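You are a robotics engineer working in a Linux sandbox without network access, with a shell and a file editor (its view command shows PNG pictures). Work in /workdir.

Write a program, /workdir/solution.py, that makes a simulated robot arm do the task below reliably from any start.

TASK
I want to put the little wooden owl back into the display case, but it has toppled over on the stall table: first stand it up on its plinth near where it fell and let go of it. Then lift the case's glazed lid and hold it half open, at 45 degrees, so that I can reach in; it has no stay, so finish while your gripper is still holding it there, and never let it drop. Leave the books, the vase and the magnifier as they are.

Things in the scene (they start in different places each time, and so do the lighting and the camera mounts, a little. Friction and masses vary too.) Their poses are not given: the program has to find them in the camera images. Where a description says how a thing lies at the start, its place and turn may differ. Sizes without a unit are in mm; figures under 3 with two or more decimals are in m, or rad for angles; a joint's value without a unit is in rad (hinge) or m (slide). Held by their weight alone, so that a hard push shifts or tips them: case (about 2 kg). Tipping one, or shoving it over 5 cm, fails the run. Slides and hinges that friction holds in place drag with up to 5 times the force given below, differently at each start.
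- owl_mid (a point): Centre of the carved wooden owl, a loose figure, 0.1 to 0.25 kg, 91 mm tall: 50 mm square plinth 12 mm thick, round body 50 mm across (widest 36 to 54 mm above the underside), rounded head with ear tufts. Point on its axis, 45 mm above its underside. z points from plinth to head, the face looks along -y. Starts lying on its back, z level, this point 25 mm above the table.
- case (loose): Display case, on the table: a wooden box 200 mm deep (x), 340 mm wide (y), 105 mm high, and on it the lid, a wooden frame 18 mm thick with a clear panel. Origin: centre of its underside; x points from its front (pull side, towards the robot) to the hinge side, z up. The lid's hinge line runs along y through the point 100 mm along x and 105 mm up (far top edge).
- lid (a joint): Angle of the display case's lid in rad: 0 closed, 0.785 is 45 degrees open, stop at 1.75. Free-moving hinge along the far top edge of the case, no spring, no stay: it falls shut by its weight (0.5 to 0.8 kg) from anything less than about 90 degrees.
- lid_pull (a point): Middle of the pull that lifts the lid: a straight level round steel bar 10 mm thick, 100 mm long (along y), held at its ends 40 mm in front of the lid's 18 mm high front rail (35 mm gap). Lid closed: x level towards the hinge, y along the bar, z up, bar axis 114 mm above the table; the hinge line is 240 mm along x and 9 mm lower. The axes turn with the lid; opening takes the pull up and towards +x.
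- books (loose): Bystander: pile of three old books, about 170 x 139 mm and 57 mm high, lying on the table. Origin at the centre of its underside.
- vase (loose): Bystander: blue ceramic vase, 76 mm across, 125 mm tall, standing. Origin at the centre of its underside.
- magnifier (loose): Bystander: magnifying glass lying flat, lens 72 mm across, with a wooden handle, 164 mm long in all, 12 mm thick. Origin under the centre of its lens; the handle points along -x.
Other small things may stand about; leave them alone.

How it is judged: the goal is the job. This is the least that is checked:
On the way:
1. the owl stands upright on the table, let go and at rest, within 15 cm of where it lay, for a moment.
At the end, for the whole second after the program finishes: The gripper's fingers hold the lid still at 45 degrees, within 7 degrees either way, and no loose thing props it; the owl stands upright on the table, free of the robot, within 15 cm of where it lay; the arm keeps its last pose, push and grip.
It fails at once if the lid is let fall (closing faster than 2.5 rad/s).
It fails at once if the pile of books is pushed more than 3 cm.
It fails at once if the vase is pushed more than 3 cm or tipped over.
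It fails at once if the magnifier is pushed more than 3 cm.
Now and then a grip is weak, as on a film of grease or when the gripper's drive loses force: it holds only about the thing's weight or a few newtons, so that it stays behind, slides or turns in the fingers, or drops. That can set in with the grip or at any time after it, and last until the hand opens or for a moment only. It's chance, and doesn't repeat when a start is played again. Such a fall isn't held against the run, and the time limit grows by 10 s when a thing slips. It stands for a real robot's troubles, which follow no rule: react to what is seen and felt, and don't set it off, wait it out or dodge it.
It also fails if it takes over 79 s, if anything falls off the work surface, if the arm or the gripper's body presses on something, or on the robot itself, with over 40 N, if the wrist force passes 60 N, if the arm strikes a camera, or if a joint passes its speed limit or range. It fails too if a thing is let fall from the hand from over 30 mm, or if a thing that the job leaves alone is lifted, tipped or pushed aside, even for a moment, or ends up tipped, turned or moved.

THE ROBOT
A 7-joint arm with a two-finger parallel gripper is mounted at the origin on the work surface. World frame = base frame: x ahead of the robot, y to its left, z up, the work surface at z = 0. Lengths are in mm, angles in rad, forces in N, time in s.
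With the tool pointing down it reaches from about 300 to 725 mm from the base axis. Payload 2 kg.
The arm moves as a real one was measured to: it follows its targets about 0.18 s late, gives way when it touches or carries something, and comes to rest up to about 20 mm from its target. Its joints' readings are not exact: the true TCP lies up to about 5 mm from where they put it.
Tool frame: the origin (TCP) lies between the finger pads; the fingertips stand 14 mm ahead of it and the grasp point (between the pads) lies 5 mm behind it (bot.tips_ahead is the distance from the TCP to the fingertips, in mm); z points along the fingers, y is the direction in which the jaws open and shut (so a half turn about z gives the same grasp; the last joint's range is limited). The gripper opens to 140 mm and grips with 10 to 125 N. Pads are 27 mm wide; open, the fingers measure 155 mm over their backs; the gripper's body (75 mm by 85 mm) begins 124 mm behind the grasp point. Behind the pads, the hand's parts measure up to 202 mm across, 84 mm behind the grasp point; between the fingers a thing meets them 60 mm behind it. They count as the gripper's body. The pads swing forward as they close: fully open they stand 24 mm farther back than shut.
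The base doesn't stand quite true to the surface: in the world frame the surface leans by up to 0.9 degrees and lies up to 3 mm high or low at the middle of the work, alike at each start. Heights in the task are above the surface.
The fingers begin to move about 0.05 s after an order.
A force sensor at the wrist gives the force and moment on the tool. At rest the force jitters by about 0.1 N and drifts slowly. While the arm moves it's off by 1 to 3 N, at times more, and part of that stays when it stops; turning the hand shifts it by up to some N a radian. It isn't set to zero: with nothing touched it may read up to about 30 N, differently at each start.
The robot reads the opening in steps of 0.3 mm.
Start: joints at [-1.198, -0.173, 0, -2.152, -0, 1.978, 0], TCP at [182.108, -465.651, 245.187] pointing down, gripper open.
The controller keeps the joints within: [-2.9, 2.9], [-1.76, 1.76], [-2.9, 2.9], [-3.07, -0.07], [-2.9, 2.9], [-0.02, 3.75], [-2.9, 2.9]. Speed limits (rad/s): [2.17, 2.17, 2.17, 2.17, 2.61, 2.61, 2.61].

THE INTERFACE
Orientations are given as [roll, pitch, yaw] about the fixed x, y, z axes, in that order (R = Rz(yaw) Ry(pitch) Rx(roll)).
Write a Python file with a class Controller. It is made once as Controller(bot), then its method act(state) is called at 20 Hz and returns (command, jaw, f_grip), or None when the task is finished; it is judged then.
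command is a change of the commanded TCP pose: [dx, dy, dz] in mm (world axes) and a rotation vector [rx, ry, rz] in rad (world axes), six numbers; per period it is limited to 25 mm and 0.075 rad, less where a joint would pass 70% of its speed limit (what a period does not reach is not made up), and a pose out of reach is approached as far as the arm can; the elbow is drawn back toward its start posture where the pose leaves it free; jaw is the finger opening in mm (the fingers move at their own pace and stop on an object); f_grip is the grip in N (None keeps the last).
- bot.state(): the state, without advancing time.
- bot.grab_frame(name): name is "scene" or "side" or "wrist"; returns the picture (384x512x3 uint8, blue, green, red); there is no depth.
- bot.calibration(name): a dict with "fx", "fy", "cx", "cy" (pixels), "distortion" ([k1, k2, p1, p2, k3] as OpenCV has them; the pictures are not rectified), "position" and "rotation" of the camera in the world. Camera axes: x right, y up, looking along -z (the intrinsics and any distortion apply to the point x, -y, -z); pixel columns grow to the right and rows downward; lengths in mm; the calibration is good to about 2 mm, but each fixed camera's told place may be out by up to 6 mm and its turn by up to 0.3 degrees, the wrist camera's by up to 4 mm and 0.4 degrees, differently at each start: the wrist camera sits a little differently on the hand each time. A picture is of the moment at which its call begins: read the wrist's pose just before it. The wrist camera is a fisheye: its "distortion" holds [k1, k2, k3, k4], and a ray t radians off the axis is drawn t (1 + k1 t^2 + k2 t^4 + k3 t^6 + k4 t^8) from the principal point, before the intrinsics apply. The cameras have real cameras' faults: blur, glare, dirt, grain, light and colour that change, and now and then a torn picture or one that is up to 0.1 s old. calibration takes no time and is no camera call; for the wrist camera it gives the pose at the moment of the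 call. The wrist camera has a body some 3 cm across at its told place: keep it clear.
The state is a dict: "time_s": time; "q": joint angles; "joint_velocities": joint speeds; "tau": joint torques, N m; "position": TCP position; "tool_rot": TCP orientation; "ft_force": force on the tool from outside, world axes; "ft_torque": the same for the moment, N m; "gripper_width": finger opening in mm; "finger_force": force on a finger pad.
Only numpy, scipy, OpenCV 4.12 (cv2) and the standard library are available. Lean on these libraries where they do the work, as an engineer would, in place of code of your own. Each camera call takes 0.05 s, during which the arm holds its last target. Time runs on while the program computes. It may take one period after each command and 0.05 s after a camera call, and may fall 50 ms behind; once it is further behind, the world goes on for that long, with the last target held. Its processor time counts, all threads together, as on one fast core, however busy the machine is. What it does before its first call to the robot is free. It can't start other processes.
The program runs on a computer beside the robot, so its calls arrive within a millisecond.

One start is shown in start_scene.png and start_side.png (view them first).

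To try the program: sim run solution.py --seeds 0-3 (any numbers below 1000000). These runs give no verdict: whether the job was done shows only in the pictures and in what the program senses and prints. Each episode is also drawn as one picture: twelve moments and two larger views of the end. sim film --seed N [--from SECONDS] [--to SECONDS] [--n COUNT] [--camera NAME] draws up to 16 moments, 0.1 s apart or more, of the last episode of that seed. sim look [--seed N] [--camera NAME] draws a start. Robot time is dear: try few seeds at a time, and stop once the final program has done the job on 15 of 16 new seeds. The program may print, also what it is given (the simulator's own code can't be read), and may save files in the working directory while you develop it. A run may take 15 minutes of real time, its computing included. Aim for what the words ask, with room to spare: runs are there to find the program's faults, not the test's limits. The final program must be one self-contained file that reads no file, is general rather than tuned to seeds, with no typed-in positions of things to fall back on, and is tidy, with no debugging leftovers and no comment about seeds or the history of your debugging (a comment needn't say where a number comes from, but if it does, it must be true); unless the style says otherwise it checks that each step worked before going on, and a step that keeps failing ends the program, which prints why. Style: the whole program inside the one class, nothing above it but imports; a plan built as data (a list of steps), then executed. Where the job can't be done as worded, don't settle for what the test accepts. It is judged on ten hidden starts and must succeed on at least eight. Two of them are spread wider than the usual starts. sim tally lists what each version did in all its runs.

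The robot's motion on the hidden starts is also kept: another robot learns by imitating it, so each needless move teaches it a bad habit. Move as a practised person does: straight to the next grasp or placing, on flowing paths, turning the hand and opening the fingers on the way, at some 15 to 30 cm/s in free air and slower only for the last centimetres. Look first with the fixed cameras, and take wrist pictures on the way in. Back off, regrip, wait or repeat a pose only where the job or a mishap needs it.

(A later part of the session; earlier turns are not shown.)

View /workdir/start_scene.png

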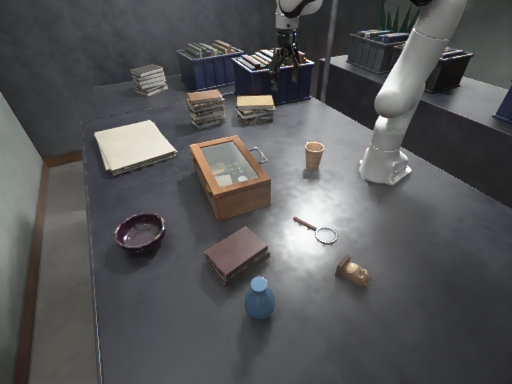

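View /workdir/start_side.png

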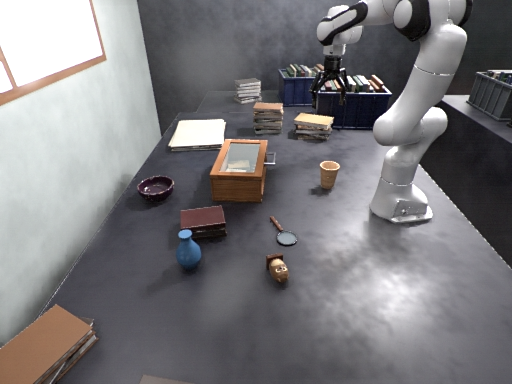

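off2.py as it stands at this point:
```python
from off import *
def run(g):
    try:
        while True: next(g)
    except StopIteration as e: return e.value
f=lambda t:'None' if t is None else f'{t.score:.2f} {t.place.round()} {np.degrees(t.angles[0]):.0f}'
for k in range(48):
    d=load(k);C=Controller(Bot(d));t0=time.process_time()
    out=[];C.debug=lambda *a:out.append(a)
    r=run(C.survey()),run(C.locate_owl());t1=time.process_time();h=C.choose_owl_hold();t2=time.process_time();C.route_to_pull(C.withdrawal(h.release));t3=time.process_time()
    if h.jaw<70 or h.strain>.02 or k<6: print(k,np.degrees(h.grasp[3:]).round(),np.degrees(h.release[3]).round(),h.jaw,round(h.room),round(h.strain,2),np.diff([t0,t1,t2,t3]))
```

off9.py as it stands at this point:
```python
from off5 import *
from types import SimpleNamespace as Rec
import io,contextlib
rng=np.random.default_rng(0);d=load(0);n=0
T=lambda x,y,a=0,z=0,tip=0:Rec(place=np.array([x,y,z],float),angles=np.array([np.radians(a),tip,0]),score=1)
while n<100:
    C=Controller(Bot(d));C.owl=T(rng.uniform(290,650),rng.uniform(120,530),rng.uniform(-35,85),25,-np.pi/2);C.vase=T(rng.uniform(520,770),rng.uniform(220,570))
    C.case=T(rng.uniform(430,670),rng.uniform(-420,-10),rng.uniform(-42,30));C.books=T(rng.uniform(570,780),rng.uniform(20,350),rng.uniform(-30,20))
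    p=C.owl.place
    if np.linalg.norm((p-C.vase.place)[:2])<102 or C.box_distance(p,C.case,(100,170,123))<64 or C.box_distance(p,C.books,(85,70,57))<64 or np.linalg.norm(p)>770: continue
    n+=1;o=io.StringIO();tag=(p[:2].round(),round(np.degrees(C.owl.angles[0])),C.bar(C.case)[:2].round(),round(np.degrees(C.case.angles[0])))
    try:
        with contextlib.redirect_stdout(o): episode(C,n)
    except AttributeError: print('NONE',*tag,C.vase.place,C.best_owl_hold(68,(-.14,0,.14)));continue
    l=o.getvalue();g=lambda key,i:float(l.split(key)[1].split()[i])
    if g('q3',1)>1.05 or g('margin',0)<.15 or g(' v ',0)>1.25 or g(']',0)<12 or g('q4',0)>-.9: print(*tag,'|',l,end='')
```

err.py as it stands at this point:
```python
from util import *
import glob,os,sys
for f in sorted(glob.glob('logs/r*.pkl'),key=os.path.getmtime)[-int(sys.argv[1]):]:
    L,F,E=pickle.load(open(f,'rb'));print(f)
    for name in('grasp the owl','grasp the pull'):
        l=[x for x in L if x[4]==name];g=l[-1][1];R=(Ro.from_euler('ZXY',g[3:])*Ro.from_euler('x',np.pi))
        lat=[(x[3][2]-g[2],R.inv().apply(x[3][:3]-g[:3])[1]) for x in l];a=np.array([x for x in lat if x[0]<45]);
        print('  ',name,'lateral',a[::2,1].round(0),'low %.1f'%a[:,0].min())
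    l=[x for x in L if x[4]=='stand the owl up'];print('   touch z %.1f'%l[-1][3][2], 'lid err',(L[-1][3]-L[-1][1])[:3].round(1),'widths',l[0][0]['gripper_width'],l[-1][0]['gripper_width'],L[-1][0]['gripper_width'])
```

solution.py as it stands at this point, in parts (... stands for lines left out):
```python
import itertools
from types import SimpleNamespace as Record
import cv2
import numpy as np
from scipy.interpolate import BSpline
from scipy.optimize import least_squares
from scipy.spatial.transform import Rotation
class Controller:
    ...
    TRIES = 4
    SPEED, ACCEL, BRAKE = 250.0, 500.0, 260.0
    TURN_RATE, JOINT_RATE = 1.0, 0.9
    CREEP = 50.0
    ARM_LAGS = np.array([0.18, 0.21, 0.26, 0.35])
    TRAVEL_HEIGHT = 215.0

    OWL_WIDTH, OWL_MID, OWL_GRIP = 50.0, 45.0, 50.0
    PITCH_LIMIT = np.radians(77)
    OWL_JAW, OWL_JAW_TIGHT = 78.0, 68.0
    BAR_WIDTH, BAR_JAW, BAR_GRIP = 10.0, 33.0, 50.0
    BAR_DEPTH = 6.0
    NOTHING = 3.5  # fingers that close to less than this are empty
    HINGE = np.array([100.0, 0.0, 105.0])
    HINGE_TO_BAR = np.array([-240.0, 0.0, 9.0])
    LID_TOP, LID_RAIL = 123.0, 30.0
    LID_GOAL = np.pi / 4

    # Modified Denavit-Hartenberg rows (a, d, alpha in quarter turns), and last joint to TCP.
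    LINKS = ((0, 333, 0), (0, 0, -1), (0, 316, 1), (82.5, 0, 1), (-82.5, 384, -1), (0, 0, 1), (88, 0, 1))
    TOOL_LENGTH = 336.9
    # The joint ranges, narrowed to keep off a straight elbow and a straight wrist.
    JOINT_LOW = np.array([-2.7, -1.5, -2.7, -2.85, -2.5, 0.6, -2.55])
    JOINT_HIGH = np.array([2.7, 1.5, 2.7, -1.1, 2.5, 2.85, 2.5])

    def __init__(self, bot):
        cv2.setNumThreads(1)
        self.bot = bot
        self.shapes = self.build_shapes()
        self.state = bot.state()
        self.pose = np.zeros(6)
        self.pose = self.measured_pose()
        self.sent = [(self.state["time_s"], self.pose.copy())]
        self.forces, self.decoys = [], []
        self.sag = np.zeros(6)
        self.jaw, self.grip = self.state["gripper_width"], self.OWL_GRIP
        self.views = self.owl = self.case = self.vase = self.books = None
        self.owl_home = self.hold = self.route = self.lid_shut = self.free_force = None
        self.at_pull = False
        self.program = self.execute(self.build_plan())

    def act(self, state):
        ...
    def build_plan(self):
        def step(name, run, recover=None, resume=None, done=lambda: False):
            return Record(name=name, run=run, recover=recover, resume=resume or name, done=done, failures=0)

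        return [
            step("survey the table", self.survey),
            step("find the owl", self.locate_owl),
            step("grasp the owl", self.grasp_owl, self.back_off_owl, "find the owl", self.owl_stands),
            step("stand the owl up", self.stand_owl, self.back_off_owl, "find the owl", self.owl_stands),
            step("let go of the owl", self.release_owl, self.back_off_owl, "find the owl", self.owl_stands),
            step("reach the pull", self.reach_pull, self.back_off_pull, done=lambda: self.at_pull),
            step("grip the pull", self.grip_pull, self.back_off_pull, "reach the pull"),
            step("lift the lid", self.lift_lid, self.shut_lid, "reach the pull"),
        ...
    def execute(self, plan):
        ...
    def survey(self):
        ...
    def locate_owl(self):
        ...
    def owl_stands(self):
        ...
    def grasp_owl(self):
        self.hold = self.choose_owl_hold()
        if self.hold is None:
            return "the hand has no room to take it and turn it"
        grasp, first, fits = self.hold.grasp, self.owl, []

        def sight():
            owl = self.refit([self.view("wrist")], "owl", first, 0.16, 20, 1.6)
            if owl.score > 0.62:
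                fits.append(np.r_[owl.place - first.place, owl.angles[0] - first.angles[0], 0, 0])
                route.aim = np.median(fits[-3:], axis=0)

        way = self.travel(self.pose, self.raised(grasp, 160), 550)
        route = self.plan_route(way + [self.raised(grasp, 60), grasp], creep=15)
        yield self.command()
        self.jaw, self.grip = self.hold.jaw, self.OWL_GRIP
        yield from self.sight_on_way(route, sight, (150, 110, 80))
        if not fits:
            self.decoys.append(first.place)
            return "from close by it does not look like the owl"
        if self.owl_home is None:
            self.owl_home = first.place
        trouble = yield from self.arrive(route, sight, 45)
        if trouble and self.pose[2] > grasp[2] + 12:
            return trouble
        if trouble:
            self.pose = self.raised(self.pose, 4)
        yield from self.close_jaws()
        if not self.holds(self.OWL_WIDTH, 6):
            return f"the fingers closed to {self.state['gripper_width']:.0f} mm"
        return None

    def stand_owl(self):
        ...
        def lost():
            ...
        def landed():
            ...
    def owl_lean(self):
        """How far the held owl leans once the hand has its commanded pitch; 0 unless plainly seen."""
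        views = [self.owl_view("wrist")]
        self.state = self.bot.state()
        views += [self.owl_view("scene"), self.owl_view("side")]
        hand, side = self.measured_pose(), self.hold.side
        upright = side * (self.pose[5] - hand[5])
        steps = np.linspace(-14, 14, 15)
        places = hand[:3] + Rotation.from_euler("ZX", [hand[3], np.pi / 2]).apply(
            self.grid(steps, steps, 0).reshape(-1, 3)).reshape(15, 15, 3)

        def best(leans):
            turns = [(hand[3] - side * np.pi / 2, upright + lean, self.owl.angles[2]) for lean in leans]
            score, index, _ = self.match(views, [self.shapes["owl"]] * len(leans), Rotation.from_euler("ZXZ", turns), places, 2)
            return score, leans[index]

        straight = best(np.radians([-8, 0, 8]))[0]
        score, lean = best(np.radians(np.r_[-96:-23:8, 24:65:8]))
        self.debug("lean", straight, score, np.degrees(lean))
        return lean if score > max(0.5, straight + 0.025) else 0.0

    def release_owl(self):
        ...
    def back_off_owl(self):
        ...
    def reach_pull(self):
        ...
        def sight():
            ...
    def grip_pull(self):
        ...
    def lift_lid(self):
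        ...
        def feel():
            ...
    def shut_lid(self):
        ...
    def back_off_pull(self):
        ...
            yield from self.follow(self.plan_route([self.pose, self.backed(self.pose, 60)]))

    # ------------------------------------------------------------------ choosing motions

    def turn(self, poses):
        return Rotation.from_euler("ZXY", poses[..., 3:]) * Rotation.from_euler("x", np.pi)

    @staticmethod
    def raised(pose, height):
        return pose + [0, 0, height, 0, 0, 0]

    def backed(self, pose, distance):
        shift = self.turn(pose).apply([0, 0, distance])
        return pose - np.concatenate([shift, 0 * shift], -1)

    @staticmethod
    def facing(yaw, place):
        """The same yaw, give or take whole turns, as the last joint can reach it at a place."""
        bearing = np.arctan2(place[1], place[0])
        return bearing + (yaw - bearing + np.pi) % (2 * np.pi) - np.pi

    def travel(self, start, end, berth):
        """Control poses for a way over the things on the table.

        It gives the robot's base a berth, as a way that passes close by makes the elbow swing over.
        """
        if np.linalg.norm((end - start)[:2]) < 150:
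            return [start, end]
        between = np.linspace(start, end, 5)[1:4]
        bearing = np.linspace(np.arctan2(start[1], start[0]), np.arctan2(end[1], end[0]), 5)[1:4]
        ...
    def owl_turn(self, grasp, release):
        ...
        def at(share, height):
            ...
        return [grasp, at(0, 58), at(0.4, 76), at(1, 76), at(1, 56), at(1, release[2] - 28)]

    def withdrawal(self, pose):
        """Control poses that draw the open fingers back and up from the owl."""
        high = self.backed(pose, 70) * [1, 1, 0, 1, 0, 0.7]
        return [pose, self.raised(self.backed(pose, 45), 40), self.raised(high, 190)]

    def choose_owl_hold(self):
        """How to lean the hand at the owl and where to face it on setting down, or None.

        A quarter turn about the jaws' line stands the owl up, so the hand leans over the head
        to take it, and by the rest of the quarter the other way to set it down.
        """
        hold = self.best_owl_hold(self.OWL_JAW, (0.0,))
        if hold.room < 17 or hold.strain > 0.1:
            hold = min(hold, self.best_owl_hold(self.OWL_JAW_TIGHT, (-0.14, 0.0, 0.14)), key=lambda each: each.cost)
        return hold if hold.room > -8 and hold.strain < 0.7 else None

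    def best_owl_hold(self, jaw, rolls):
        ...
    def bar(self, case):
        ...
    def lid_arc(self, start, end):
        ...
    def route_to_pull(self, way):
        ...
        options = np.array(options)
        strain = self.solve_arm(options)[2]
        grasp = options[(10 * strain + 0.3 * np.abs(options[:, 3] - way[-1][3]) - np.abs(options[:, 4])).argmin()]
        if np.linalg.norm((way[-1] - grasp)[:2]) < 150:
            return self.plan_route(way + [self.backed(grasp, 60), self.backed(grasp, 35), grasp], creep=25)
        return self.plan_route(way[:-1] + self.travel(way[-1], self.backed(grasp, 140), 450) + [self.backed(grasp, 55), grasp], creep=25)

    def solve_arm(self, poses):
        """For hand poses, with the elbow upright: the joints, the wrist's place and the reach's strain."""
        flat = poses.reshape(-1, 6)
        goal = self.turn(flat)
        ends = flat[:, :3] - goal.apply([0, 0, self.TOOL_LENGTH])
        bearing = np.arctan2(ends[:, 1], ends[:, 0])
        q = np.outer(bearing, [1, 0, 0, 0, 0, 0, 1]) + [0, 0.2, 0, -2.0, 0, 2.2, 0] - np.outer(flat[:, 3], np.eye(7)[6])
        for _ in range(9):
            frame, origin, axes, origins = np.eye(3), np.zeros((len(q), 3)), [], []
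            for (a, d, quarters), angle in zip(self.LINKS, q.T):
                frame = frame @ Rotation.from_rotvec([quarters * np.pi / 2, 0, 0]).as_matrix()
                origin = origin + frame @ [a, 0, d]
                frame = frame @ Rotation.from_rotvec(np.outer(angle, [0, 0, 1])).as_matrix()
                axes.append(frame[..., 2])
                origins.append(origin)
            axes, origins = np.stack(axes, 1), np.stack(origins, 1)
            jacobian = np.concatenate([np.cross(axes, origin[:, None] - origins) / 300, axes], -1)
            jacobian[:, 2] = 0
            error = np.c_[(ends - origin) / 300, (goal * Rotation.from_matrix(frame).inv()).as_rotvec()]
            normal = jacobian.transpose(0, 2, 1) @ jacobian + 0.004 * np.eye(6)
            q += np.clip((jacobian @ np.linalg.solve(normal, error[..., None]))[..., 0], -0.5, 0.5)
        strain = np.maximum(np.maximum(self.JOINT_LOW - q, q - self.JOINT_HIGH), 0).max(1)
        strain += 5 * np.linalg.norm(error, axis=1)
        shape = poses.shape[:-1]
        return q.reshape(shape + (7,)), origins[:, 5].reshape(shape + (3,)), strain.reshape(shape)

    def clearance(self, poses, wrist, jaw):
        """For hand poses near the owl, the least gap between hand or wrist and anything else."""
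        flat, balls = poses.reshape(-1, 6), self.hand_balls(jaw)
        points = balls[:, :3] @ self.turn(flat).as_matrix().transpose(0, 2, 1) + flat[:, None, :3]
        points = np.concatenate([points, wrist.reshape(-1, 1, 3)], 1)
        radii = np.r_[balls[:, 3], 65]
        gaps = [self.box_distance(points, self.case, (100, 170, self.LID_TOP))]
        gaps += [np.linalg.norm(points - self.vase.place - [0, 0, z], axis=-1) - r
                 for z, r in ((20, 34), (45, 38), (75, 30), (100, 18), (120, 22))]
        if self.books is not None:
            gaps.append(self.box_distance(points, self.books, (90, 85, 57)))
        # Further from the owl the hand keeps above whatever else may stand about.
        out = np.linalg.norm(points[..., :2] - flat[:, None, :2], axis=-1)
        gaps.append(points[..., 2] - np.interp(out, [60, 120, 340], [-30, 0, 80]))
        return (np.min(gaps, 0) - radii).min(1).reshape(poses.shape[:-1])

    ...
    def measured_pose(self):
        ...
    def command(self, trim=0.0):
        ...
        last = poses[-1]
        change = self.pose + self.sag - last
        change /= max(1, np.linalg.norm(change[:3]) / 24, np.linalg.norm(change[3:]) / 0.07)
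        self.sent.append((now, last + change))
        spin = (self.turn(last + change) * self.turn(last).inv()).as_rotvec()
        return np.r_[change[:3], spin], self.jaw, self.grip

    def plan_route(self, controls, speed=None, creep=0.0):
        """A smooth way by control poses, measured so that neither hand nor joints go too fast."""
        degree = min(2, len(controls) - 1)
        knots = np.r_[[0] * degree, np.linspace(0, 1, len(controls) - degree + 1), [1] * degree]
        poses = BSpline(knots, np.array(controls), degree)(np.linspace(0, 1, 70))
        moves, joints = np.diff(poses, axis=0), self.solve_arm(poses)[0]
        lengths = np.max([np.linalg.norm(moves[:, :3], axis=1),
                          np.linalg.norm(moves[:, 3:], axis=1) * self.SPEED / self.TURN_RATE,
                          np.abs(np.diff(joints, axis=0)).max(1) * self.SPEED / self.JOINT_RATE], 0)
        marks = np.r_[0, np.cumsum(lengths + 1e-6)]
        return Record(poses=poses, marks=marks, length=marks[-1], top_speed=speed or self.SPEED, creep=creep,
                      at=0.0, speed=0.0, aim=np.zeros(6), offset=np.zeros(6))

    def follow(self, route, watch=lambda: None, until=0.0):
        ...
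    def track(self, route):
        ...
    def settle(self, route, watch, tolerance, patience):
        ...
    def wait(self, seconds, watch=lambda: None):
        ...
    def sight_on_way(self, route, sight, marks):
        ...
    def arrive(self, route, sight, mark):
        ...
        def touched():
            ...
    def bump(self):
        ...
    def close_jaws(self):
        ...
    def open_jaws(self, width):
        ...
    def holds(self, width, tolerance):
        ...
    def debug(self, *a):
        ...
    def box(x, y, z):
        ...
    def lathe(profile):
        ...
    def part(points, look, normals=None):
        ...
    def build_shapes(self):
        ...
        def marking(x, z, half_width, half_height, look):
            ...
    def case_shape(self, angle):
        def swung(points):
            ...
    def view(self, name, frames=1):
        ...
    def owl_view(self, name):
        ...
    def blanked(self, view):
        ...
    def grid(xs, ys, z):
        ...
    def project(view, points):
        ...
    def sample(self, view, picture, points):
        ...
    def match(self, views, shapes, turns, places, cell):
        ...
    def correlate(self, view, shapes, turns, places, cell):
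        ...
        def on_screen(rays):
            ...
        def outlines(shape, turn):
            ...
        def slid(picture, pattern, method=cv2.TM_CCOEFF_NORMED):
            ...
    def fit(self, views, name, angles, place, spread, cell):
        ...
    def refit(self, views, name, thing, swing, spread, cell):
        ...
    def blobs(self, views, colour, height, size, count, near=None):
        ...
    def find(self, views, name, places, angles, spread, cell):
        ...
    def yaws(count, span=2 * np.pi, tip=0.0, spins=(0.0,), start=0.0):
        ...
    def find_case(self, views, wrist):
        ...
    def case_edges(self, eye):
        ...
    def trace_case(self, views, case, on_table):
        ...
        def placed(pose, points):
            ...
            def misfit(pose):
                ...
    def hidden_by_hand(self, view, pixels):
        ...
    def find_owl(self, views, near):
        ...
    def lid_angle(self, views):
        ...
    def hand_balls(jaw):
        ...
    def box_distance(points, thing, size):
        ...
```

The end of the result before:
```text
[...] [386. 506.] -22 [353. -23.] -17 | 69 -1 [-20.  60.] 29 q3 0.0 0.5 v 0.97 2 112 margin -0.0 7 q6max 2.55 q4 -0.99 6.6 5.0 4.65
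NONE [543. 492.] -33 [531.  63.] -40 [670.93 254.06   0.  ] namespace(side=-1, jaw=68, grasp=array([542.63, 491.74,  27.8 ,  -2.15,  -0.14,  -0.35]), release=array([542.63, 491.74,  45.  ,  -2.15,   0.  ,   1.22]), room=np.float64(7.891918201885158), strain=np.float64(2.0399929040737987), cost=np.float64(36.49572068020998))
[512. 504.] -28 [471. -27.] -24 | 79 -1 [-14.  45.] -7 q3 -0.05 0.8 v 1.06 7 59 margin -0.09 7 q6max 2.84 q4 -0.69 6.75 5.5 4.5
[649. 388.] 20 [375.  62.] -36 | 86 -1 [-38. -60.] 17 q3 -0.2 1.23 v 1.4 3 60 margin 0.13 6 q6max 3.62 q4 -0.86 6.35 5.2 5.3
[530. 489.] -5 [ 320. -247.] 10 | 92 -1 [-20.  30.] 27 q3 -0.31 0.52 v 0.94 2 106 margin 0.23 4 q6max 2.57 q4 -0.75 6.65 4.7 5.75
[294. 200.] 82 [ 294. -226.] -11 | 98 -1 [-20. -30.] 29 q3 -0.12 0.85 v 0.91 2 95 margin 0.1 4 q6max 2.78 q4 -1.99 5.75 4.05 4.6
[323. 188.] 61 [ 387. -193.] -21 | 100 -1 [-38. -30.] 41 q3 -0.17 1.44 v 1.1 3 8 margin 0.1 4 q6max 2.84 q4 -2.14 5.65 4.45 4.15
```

```bash
cd /workdir; python3 - <<'E'
s=open('solution.py').read()
def rep(a,b,new):
    global s
    i=s.index(a);j=s.index(b,i);s=s[:i]+new+s[j:]
rep("    def choose_owl_hold","    def bar(",'''    def way_to_owl(self, grasp):
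        return self.travel(self.pose, self.raised(grasp, 160), 550) + [self.raised(grasp, 60), grasp]

    def choose_owl_hold(self):
        """How to lean the hand at the owl and where to face it on setting down, or None.

        A quarter turn about the jaws' line stands the owl up, so the hand leans over the head
        to take it, and by the rest of the quarter the other way to set it down. Narrower jaws,
        a roll and hardly any lean are tried only where room or reach is short.
        """
        hold = self.best_owl_hold(self.OWL_JAW, (0.0,), (14, 20, 26, 32, 38, 45))
        if hold.room < 17 or hold.strain > 0.1:
            tight = self.best_owl_hold(self.OWL_JAW_TIGHT, (-0.14, 0.0, 0.14), (3, 14, 20, 26, 32, 38, 45))
            hold = min(hold, tight, key=lambda each: each.cost)
        return hold if hold.room > -8 and hold.strain < 0.7 else None

    def best_owl_hold(self, jaw, rolls, leans):
        home = self.owl.place if self.owl_home is None else self.owl_home
        swings = np.radians(np.arange(-90, 91, 15))
        holds, poses = [], []
        for side, roll, lean, swing in itertools.product((-1, 1), rolls, np.radians(leans), swings):
            yaw = self.facing(self.owl.angles[0] + side * np.pi / 2, self.owl.place)
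            pitch = min(np.pi / 2 - lean, self.PITCH_LIMIT)
            grasp = self.raised(np.r_[self.owl.place, yaw, roll, side * lean], 20 * abs(roll))
            release = np.r_[home[:2], self.OWL_MID, yaw + swing, 0, -side * pitch]
            holds.append(Record(side=side, jaw=jaw, grasp=grasp, release=release, tilt=np.pi / 2 - lean - pitch))
            halfway = [self.raised(grasp + share * (release - grasp), 32) for share in (0.25, 0.5, 0.75)]
            poses.append([self.raised(grasp, 120), self.raised(grasp, 45), grasp, *halfway, release, release])
        poses = np.array(poses)
        poses[:, -1] = self.withdrawal(poses[:, -1])[1]
        joints, wrist, strain = self.solve_arm(poses)
        room, strain = self.clearance(poses, wrist, jaw).min(1), strain.max(1)
        cost = (np.linalg.norm(np.diff(joints, axis=1), axis=-1).sum(1)
                + 0.2 * np.linalg.norm(joints[:, 0] - self.state["q"], axis=-1)
                + 0.1 * np.abs(poses[:, 0, 3] - self.pose[3]) + 4 * np.abs(poses[:, 0, 4])
                + 14 * np.array([hold.tilt for hold in holds])
                + 12 * strain + (np.maximum(30 - room, 0) / 10) ** 2)
        finalists = cost.reshape(-1, len(swings)).argmin(1) + np.arange(0, len(holds), len(swings))
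        ways = [np.r_[self.curve(self.way_to_owl(holds[i].grasp), 36),
                      self.curve(self.owl_turn(holds[i].grasp, holds[i].release), 22)] for i in finalists]
        widest = np.abs(self.rehearse(np.array(ways), 0.15)).max(1)
        cost[finalists] += 8 * np.maximum(widest[:, 2] - 0.9, 0) + 25 * np.maximum(widest[:, [4, 6]].max(1) - 2.7, 0)
        best = finalists[cost[finalists].argmin()]
        return Record(**vars(holds[best]), room=room[best], strain=strain[best], cost=cost[best])

''')
rep("    def solve_arm","    def clearance",'''    def arm_error(self, q, poses):
        """For rows of joints and hand poses: the error at the last joint, its Jacobian, and the wrist's place."""
        frame, origin, axes, origins = np.eye(3), np.zeros((len(q), 3)), [], []
        for (a, d, quarters), angle in zip(self.LINKS, q.T):
            frame = frame @ Rotation.from_rotvec([quarters * np.pi / 2, 0, 0]).as_matrix()
            origin = origin + frame @ [a, 0, d]
            frame = frame @ Rotation.from_rotvec(np.outer(angle, [0, 0, 1])).as_matrix()
            axes.append(frame[..., 2])
            origins.append(origin)
        axes, origins = np.stack(axes, 2), np.stack(origins, 2)
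        jacobian = np.concatenate([np.cross(axes, origin[..., None] - origins, axis=1) / 300, axes], 1)
        goal = self.turn(poses)
        shift = poses[:, :3] - goal.apply([0, 0, self.TOOL_LENGTH]) - origin
        return np.c_[shift / 300, (goal * Rotation.from_matrix(frame).inv()).as_rotvec()], jacobian, origins[..., 5]

    @staticmethod
    def least_change(jacobian, error):
        transposed = jacobian.transpose(0, 2, 1)
        return (transposed @ np.linalg.solve(jacobian @ transposed + 0.004 * np.eye(6), error[..., None]))[..., 0]

    def solve_arm(self, poses):
        """For hand poses, with the elbow upright: the joints, the wrist's place and the reach's strain."""
        flat, shape = poses.reshape(-1, 6), poses.shape[:-1]
        flange = self.backed(flat, self.TOOL_LENGTH)
        q = np.tile([0, 0.2, 0, -2.0, 0, 2.2, 0], (len(flat), 1))
        q[:, 0] = np.arctan2(flange[:, 1], flange[:, 0])
        q[:, 6] = q[:, 0] - flat[:, 3]
        for _ in range(9):
            error, jacobian, wrist = self.arm_error(q, flat)
            jacobian[..., 2] = 0
            q += np.clip(self.least_change(jacobian, error), -0.5, 0.5)
        strain = np.maximum(np.maximum(self.JOINT_LOW - q, q - self.JOINT_HIGH), 0).max(1)
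        strain += 5 * np.linalg.norm(error, axis=1)
        return q.reshape(shape + (7,)), wrist.reshape(shape + (3,)), strain.reshape(shape)

    def rehearse(self, ways, period):
        """The joints along ways of hand poses, as the arm's controller would move them from here."""
        q, path = np.tile(self.state["q"], (len(ways), 1)), []
        for poses in ways.transpose(1, 0, 2):
            q = q + period * self.ELBOW_PULL * (self.start_joints - q)
            error, jacobian, _ = self.arm_error(q, poses)
            q = q + self.least_change(jacobian, error)
            path.append(q)
        return np.stack(path, 1)

''')
s=s.replace("    def __init__(self, bot)","    # The rate at which the controller draws each joint back to its start, where the pose allows.\n    ELBOW_PULL = np.array([0, 0.4, 0.6, 0.15, 0.6, 0.6, 0.05])\n\n    def __init__(self, bot)",1).replace("2.85, 2.5])\n\n    # The rate","2.85, 2.5])\n    # The rate")
s=s.replace("        self.pose = np.zeros(6)\n","        self.start_joints = self.state[\"q\"]\n        self.pose = np.zeros(6)\n")
s=s.replace('''        way = self.travel(self.pose, self.raised(grasp, 160), 550)
        route = self.plan_route(way + [self.raised(grasp, 60), grasp], creep=15)
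''','''        route = self.plan_route(self.way_to_owl(grasp), creep=15)
''')
rep("    def plan_route","        moves, joints",'''    @staticmethod
    def curve(controls, count):
        degree = min(2, len(controls) - 1)
        knots = np.r_[[0] * degree, np.linspace(0, 1, len(controls) - degree + 1), [1] * degree]
        return BSpline(knots, np.array(controls), degree)(np.linspace(0, 1, count))

    def plan_route(self, controls, speed=None, creep=0.0):
        """A smooth way by control poses, measured so that neither hand nor joints go too fast."""
        poses = self.curve(controls, 70)
''')
s=s.replace("np.radians(77)","np.radians(76)")
s=s.replace("upright = side * (self.pose[5] - hand[5])","upright = side * (self.pose[5] - hand[5]) - self.hold.tilt")
open('solution.py','w').write(s)
s=open('off9.py').read()
s=s.replace("(-.14,0,.14))","(-.14,0,.14),(3,14,20))")
open('off9.py','w').write(s)
E
python3 off9.py; python3 off2.py
```

```text
[581. 350.] 0 [445.  10.] -15 | 10 1 [32. 30.] 10 q3 -0.07 0.42 v 0.95 2 103 margin 0.26 4 q6max 2.73 q4 -1.07 5.95 4.4 4.15
[401. 231.] 69 [380.  34.] -19 | 13 -1 [-32.  90.] 30 q3 -0.27 1.17 v 1.17 5 -25 margin 0.22 4 q6max 2.64 q4 -1.16 5.5 5.15 4.25
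[540. 200.] 82 [ 493. -202.] -8 | 30 1 [ 38. -60.] 7 q3 -0.04 0.5 v 1.18 5 -34 margin 0.49 7 q6max 2.72 q4 -1.76 6.2 4.7 4.05
[359. 148.] 58 [ 366. -268.] -16 | 32 -1 [-20. -60.] 29 q3 -0.18 0.9 v 0.9 2 100 margin 0.14 4 q6max 2.86 q4 -2.11 5.35 4.4 4.4
NONE [455. 510.] -31 [ 450. -328.] 0 [536.53 229.74   0.  ] namespace(side=-1, jaw=68, grasp=array([455.19, 509.56,  25.  ,  -2.12,   0.  ,  -0.35]), release=array([455.19, 509.56,  45.  ,  -0.81,   0.  ,   1.22]), tilt=np.float64(0.0), room=np.float64(28.738327760689558), strain=np.float64(0.7123386045827044), cost=np.float64(22.552048796097445))
[470. 202.] 77 [435. -48.] -8 | 46 -1 [-38.  90.] 27 q3 -0.35 1.79 v 1.14 3 -34 margin 0.22 4 q6max 3.31 q4 -1.31 5.7 6.0 4.15
NONE [538. 431.] -26 [444. -85.] -29 [614.87 334.4    0.  ] namespace(side=1, jaw=68, grasp=array([537.65, 431.19,  27.8 ,   1.12,  -0.14,   0.35]), release=array([537.65, 431.19,  45.  ,  -0.45,   0.  ,  -1.22]), tilt=np.float64(0.0), room=np.float64(-6.642826765350044), strain=np.float64(0.3428661848183212), cost=np.float64(24.160502669176175))
[386. 506.] -22 [353. -23.] -17 | 69 1 [ 26. -90.] 17 q3 -0.59 0.46 v 0.97 7 59 margin 0.27 4 q6max 2.69 q4 -0.84 6.6 5.5 4.9
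NONE [543. 492.] -33 [531.  63.] -40 [670.93 254.06   0.  ] namespace(side=1, jaw=68, grasp=array([542.63, 491.74,  27.8 ,   0.99,  -0.14,   0.05]), release=array([542.63, 491.74,  45.  ,  -0.58,   0.  ,  -1.33]), tilt=np.float64(0.19198621771937607), room=np.float64(-29.61214113346866), strain=np.float64(6.637415905404079e-09), cost=np.float64(44.25523597716873))
[345. 227.] 43 [ 362. -314.] 19 | 78 -1 [-32. -15.] 41 q3 -0.43 1.08 v 1.12 7 8 margin 0.4 4 q6max 2.49 q4 -2.13 5.65 4.2 4.7
[512. 504.] -28 [471. -27.] -24 | 79 -1 [-3. 45.] -7 q3 0.0 0.67 v 1.04 2 105 margin 0.08 7 q6max 2.72 q4 -1.13 6.6 4.65 4.5
[649. 388.] 20 [375.  62.] -36 | 86 -1 [-38. -60.] 17 q3 -0.2 1.23 v 1.4 3 60 margin 0.13 6 q6max 3.62 q4 -0.86 6.35 5.2 5.3
[530. 489.] -5 [ 320. -247.] 10 | 92 -1 [-20.  30.] 27 q3 -0.31 0.52 v 0.94 2 106 margin 0.23 4 q6max 2.57 q4 -0.75 6.65 4.7 5.75
[294. 200.] 82 [ 294. -226.] -11 | 98 -1 [-20. -30.] 29 q3 -0.12 0.85 v 0.91 2 95 margin 0.1 4 q6max 2.78 q4 -1.99 5.75 4.05 4.6
[323. 188.] 61 [ 387. -193.] -21 | 100 -1 [-20. -60.] 29 q3 -0.27 0.89 v 0.91 2 99 margin 0.13 4 q6max 2.83 q4 -2.12 5.6 4.4 4.45
0 [-55.   0. -26.] -55.0 78.0 37 0.0 [0.64 0.1  0.01]
1 [-94.   0. -26.] -64.0 78.0 27 0.05 [0.65 0.1  0.01]
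2 [98.  0. 45.] 113.0 78.0 40 0.0 [0.64 0.1  0.01]
3 [-78.   0. -20.] -123.0 78.0 18 0.0 [0.64 0.1  0.01]
4 [-86.   0. -26.] -56.0 78.0 30 0.0 [0.65 0.1  0.01]
5 [100.   0.  45.] 130.0 78.0 40 0.0 [0.65 0.1  0.01]
18 [-100.    8.  -26.] -100.0 68.0 17 0.13 [0.63 0.43 0.01]
26 [-45.  -8. -45.] -90.0 68.0 11 0.0 [0.64 0.39 0.01]
27 [-57.   8. -32.] -57.0 68.0 13 0.0 [0.65 0.39 0.01]
29 [-53.   0. -45.] -23.0 78.0 28 0.05 [0.63 0.09 0.01]
47 [-68.   8. -26.] -82.0 68.0 15 0.0 [0.61 0.37 0.01]
```

```bash
cd /workdir; cat > inj.txt <<'E'

Logged = Controller
class Controller(Logged):
    def cur(s,t):
        if not s.E: return '',0,0
        t0,name=s.E[-1]; return name,t-t0,[n for _,n in s.E].count(name)
    def __setattr__(s,k,v):
        if k=='state':
            name,dt,n=s.cur(v['time_s'])
            if name=='lift the lid' and n==1 and dt>1.0: v=dict(v,finger_force=5.0)
        super().__setattr__(k,v)
    def act(s,st):
        c=super().act(st)
        if c is None: return c
        name,dt,n=s.cur(st['time_s'])
        if name=='stand the owl up' and n==1 and T1<dt<T1+.3: return c[0],62,c[2]
        if name=='lift the lid' and n==2 and dt<.7: return c[0],33,c[2]
        return c
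E
(cat solution.py wrap.txt inj.txt; echo "T1=1.5") > dev_b.py; sim run dev_b.py --seeds 112-113| grep -v "owl 1"; sed -i "s/'grasp the pull'/'reach the pull'/" err.py
```

```text
seed 112: ran (34.73 s, 1.98 s of it while the program computed)
  peaks (forces smoothed over 0.04 s; joint_speed as a share of its limit): {'wrist_N': 28.73, 'joint_speed': 0.47}
  printed:
    0.05 case [0.73 [ 521.5 -247.7    0. ] [-31.   0.   0.]] [ 401.54 -175.58  114.  ]
    0.61 owl 2 [0.87 [483.5 325.   25. ] [ 14.5 -90.    0. ]]
    0.61 hold [-76.   0. -45.] [-61.   0.  45.] 33.02 78.00
    7.5 s: could not stand the owl up: it slipped out of the fingers
    9.57 owl 3 [0.86 [500.5 341.   25. ] [ 14.5 -90.    0. ]]
    9.57 hold [-76.   0. -45.] [-61.   0.  45.] 33.02 78.00
    16.11 lean 0.6909375 0.7062007 32.00
    18.63 check [0.82 [485.3 330.1  45. ] [41.5  0.   0. ]]
    18.63 check [0.66 [486.8 327.1  25. ] [339.3 -90.    0. ]]
    20.13 case [0.43 [ 527.4 -249.7    8.2] [-28.6   0.    0. ]] [ 404.51 -182.64  122.16]
    20.33 case [0.53 [ 527.6 -250.2    6.6] [-28.7   0.    0. ]] [ 404.74 -183.02  120.58]
    20.48 case [0.54 [ 525.6 -256.8    3. ] [-28.8   0.    0. ]] [ 402.91 -189.36  117.04]
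    20.63 case [0.54 [ 524.  -249.8    8.5] [-28.9   0.    0. ]] [ 401.46 -182.16  122.5 ]
    23.5 s: could not lift the lid: the grip has gone weak
    27.0 s: could not lift the lid: the grip has gone weak
    29.63 case [0.49 [ 537.1 -249.     7.2] [-27.4   0.    0. ]] [ 412.8  -184.6   121.21]
    29.73 case [0.53 [ 537.  -249.1    6.9] [-27.4   0.    0. ]] [ 412.68 -184.66  120.95]
    29.83 case [0.52 [ 541.4 -249.8   11.2] [-26.5   0.    0. ]] [ 416.16 -187.28  125.22]
    29.93 case [0.56 [ 541.4 -250.4    2.9] [-26.4   0.    0. ]] [ 416.05 -188.04  116.93]
    32.98 lid 44.50
    The owl stands and the lid is held half open.
    tag 885144 [(0.0, 'survey'), (0.1, 'find'), (0.6, 'grasp'), (6.8, 'stand'), (9.5, 'find'), (9.6, 'grasp'), (13.6, 'stand'), (17.3, 'let'), (18.6, 'reach'), (21.7, 'grip'), (21.9, 'lift'), (26.2, 'grip'), (26.4, 'lift'), (29.6, 'reach'), (30.9, 'grip'), (31.1, 'lift')]
seed 113: ran (29.68 s, 1.73 s of it while the program computed)
  peaks (forces smoothed over 0.04 s; joint_speed as a share of its limit): {'wrist_N': 31.7, 'joint_speed': 0.49}
  printed:
    0.05 case [0.77 [ 558.3 -284.7    0. ] [-0.1  0.   0. ]] [ 418.33 -284.51  114.  ]
    0.59 owl 2 [0.88 [434.5 362.   25. ] [ -4. -90.   0.]]
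    0.59 hold [86.  0. 38.] [101.   0. -52.] 25.13 78.00
    8.7 s: could not stand the owl up: it slipped out of the fingers
    10.61 owl 3 [0.82 [426.5 317.5  45. ] [0. 0. 0.]]
    14.60 case [0.81 [ 556.5 -292.9    8.1] [0.8 0.  0. ]] [ 416.51 -294.81  122.05]
    14.80 case [0.77 [ 555.8 -293.3    6.4] [1. 0. 0.]] [ 415.8  -295.72  120.44]
    14.95 case [0.71 [ 555.7 -292.6    5.1] [1. 0. 0.]] [ 415.68 -294.93  119.08]
    15.10 case [0.62 [ 558.6 -292.6    1.9] [0.7 0.  0. ]] [ 418.62 -294.34  115.88]
    18.0 s: could not lift the lid: the grip has gone weak
    21.6 s: could not lift the lid: the grip has gone weak
    24.15 case [0.67 [ 558.9 -293.    14.8] [2.2 0.  0. ]] [ 418.98 -298.4   128.84]
    24.25 case [0.69 [ 560.6 -294.6    4.3] [2.1 0.  0. ]] [ 420.69 -299.82  118.27]
    24.35 case [0.68 [ 560.4 -294.6    4.3] [2.1 0.  0. ]] [ 420.51 -299.74  118.27]
    24.50 case [0.69 [ 560.8 -294.3    4.3] [2. 0. 0.]] [ 420.92 -299.31  118.26]
    27.95 lid 41.50
    The owl stands and the lid is held half open.
    tag 893485 [(0.0, 'survey'), (0.1, 'find'), (0.6, 'grasp'), (7.0, 'stand'), (10.6, 'find'), (10.6, 'reach'), (16.2, 'grip'), (16.4, 'lift'), (20.7, 'grip'), (20.9, 'lift'), (24.1, 'reach'), (25.5, 'grip'), (25.8, 'lift')]
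seed 112 drawn, picture: /workdir/pics/film_66_112.png
seed 113 drawn, picture: /workdir/pics/film_66_113.png
2 run
```

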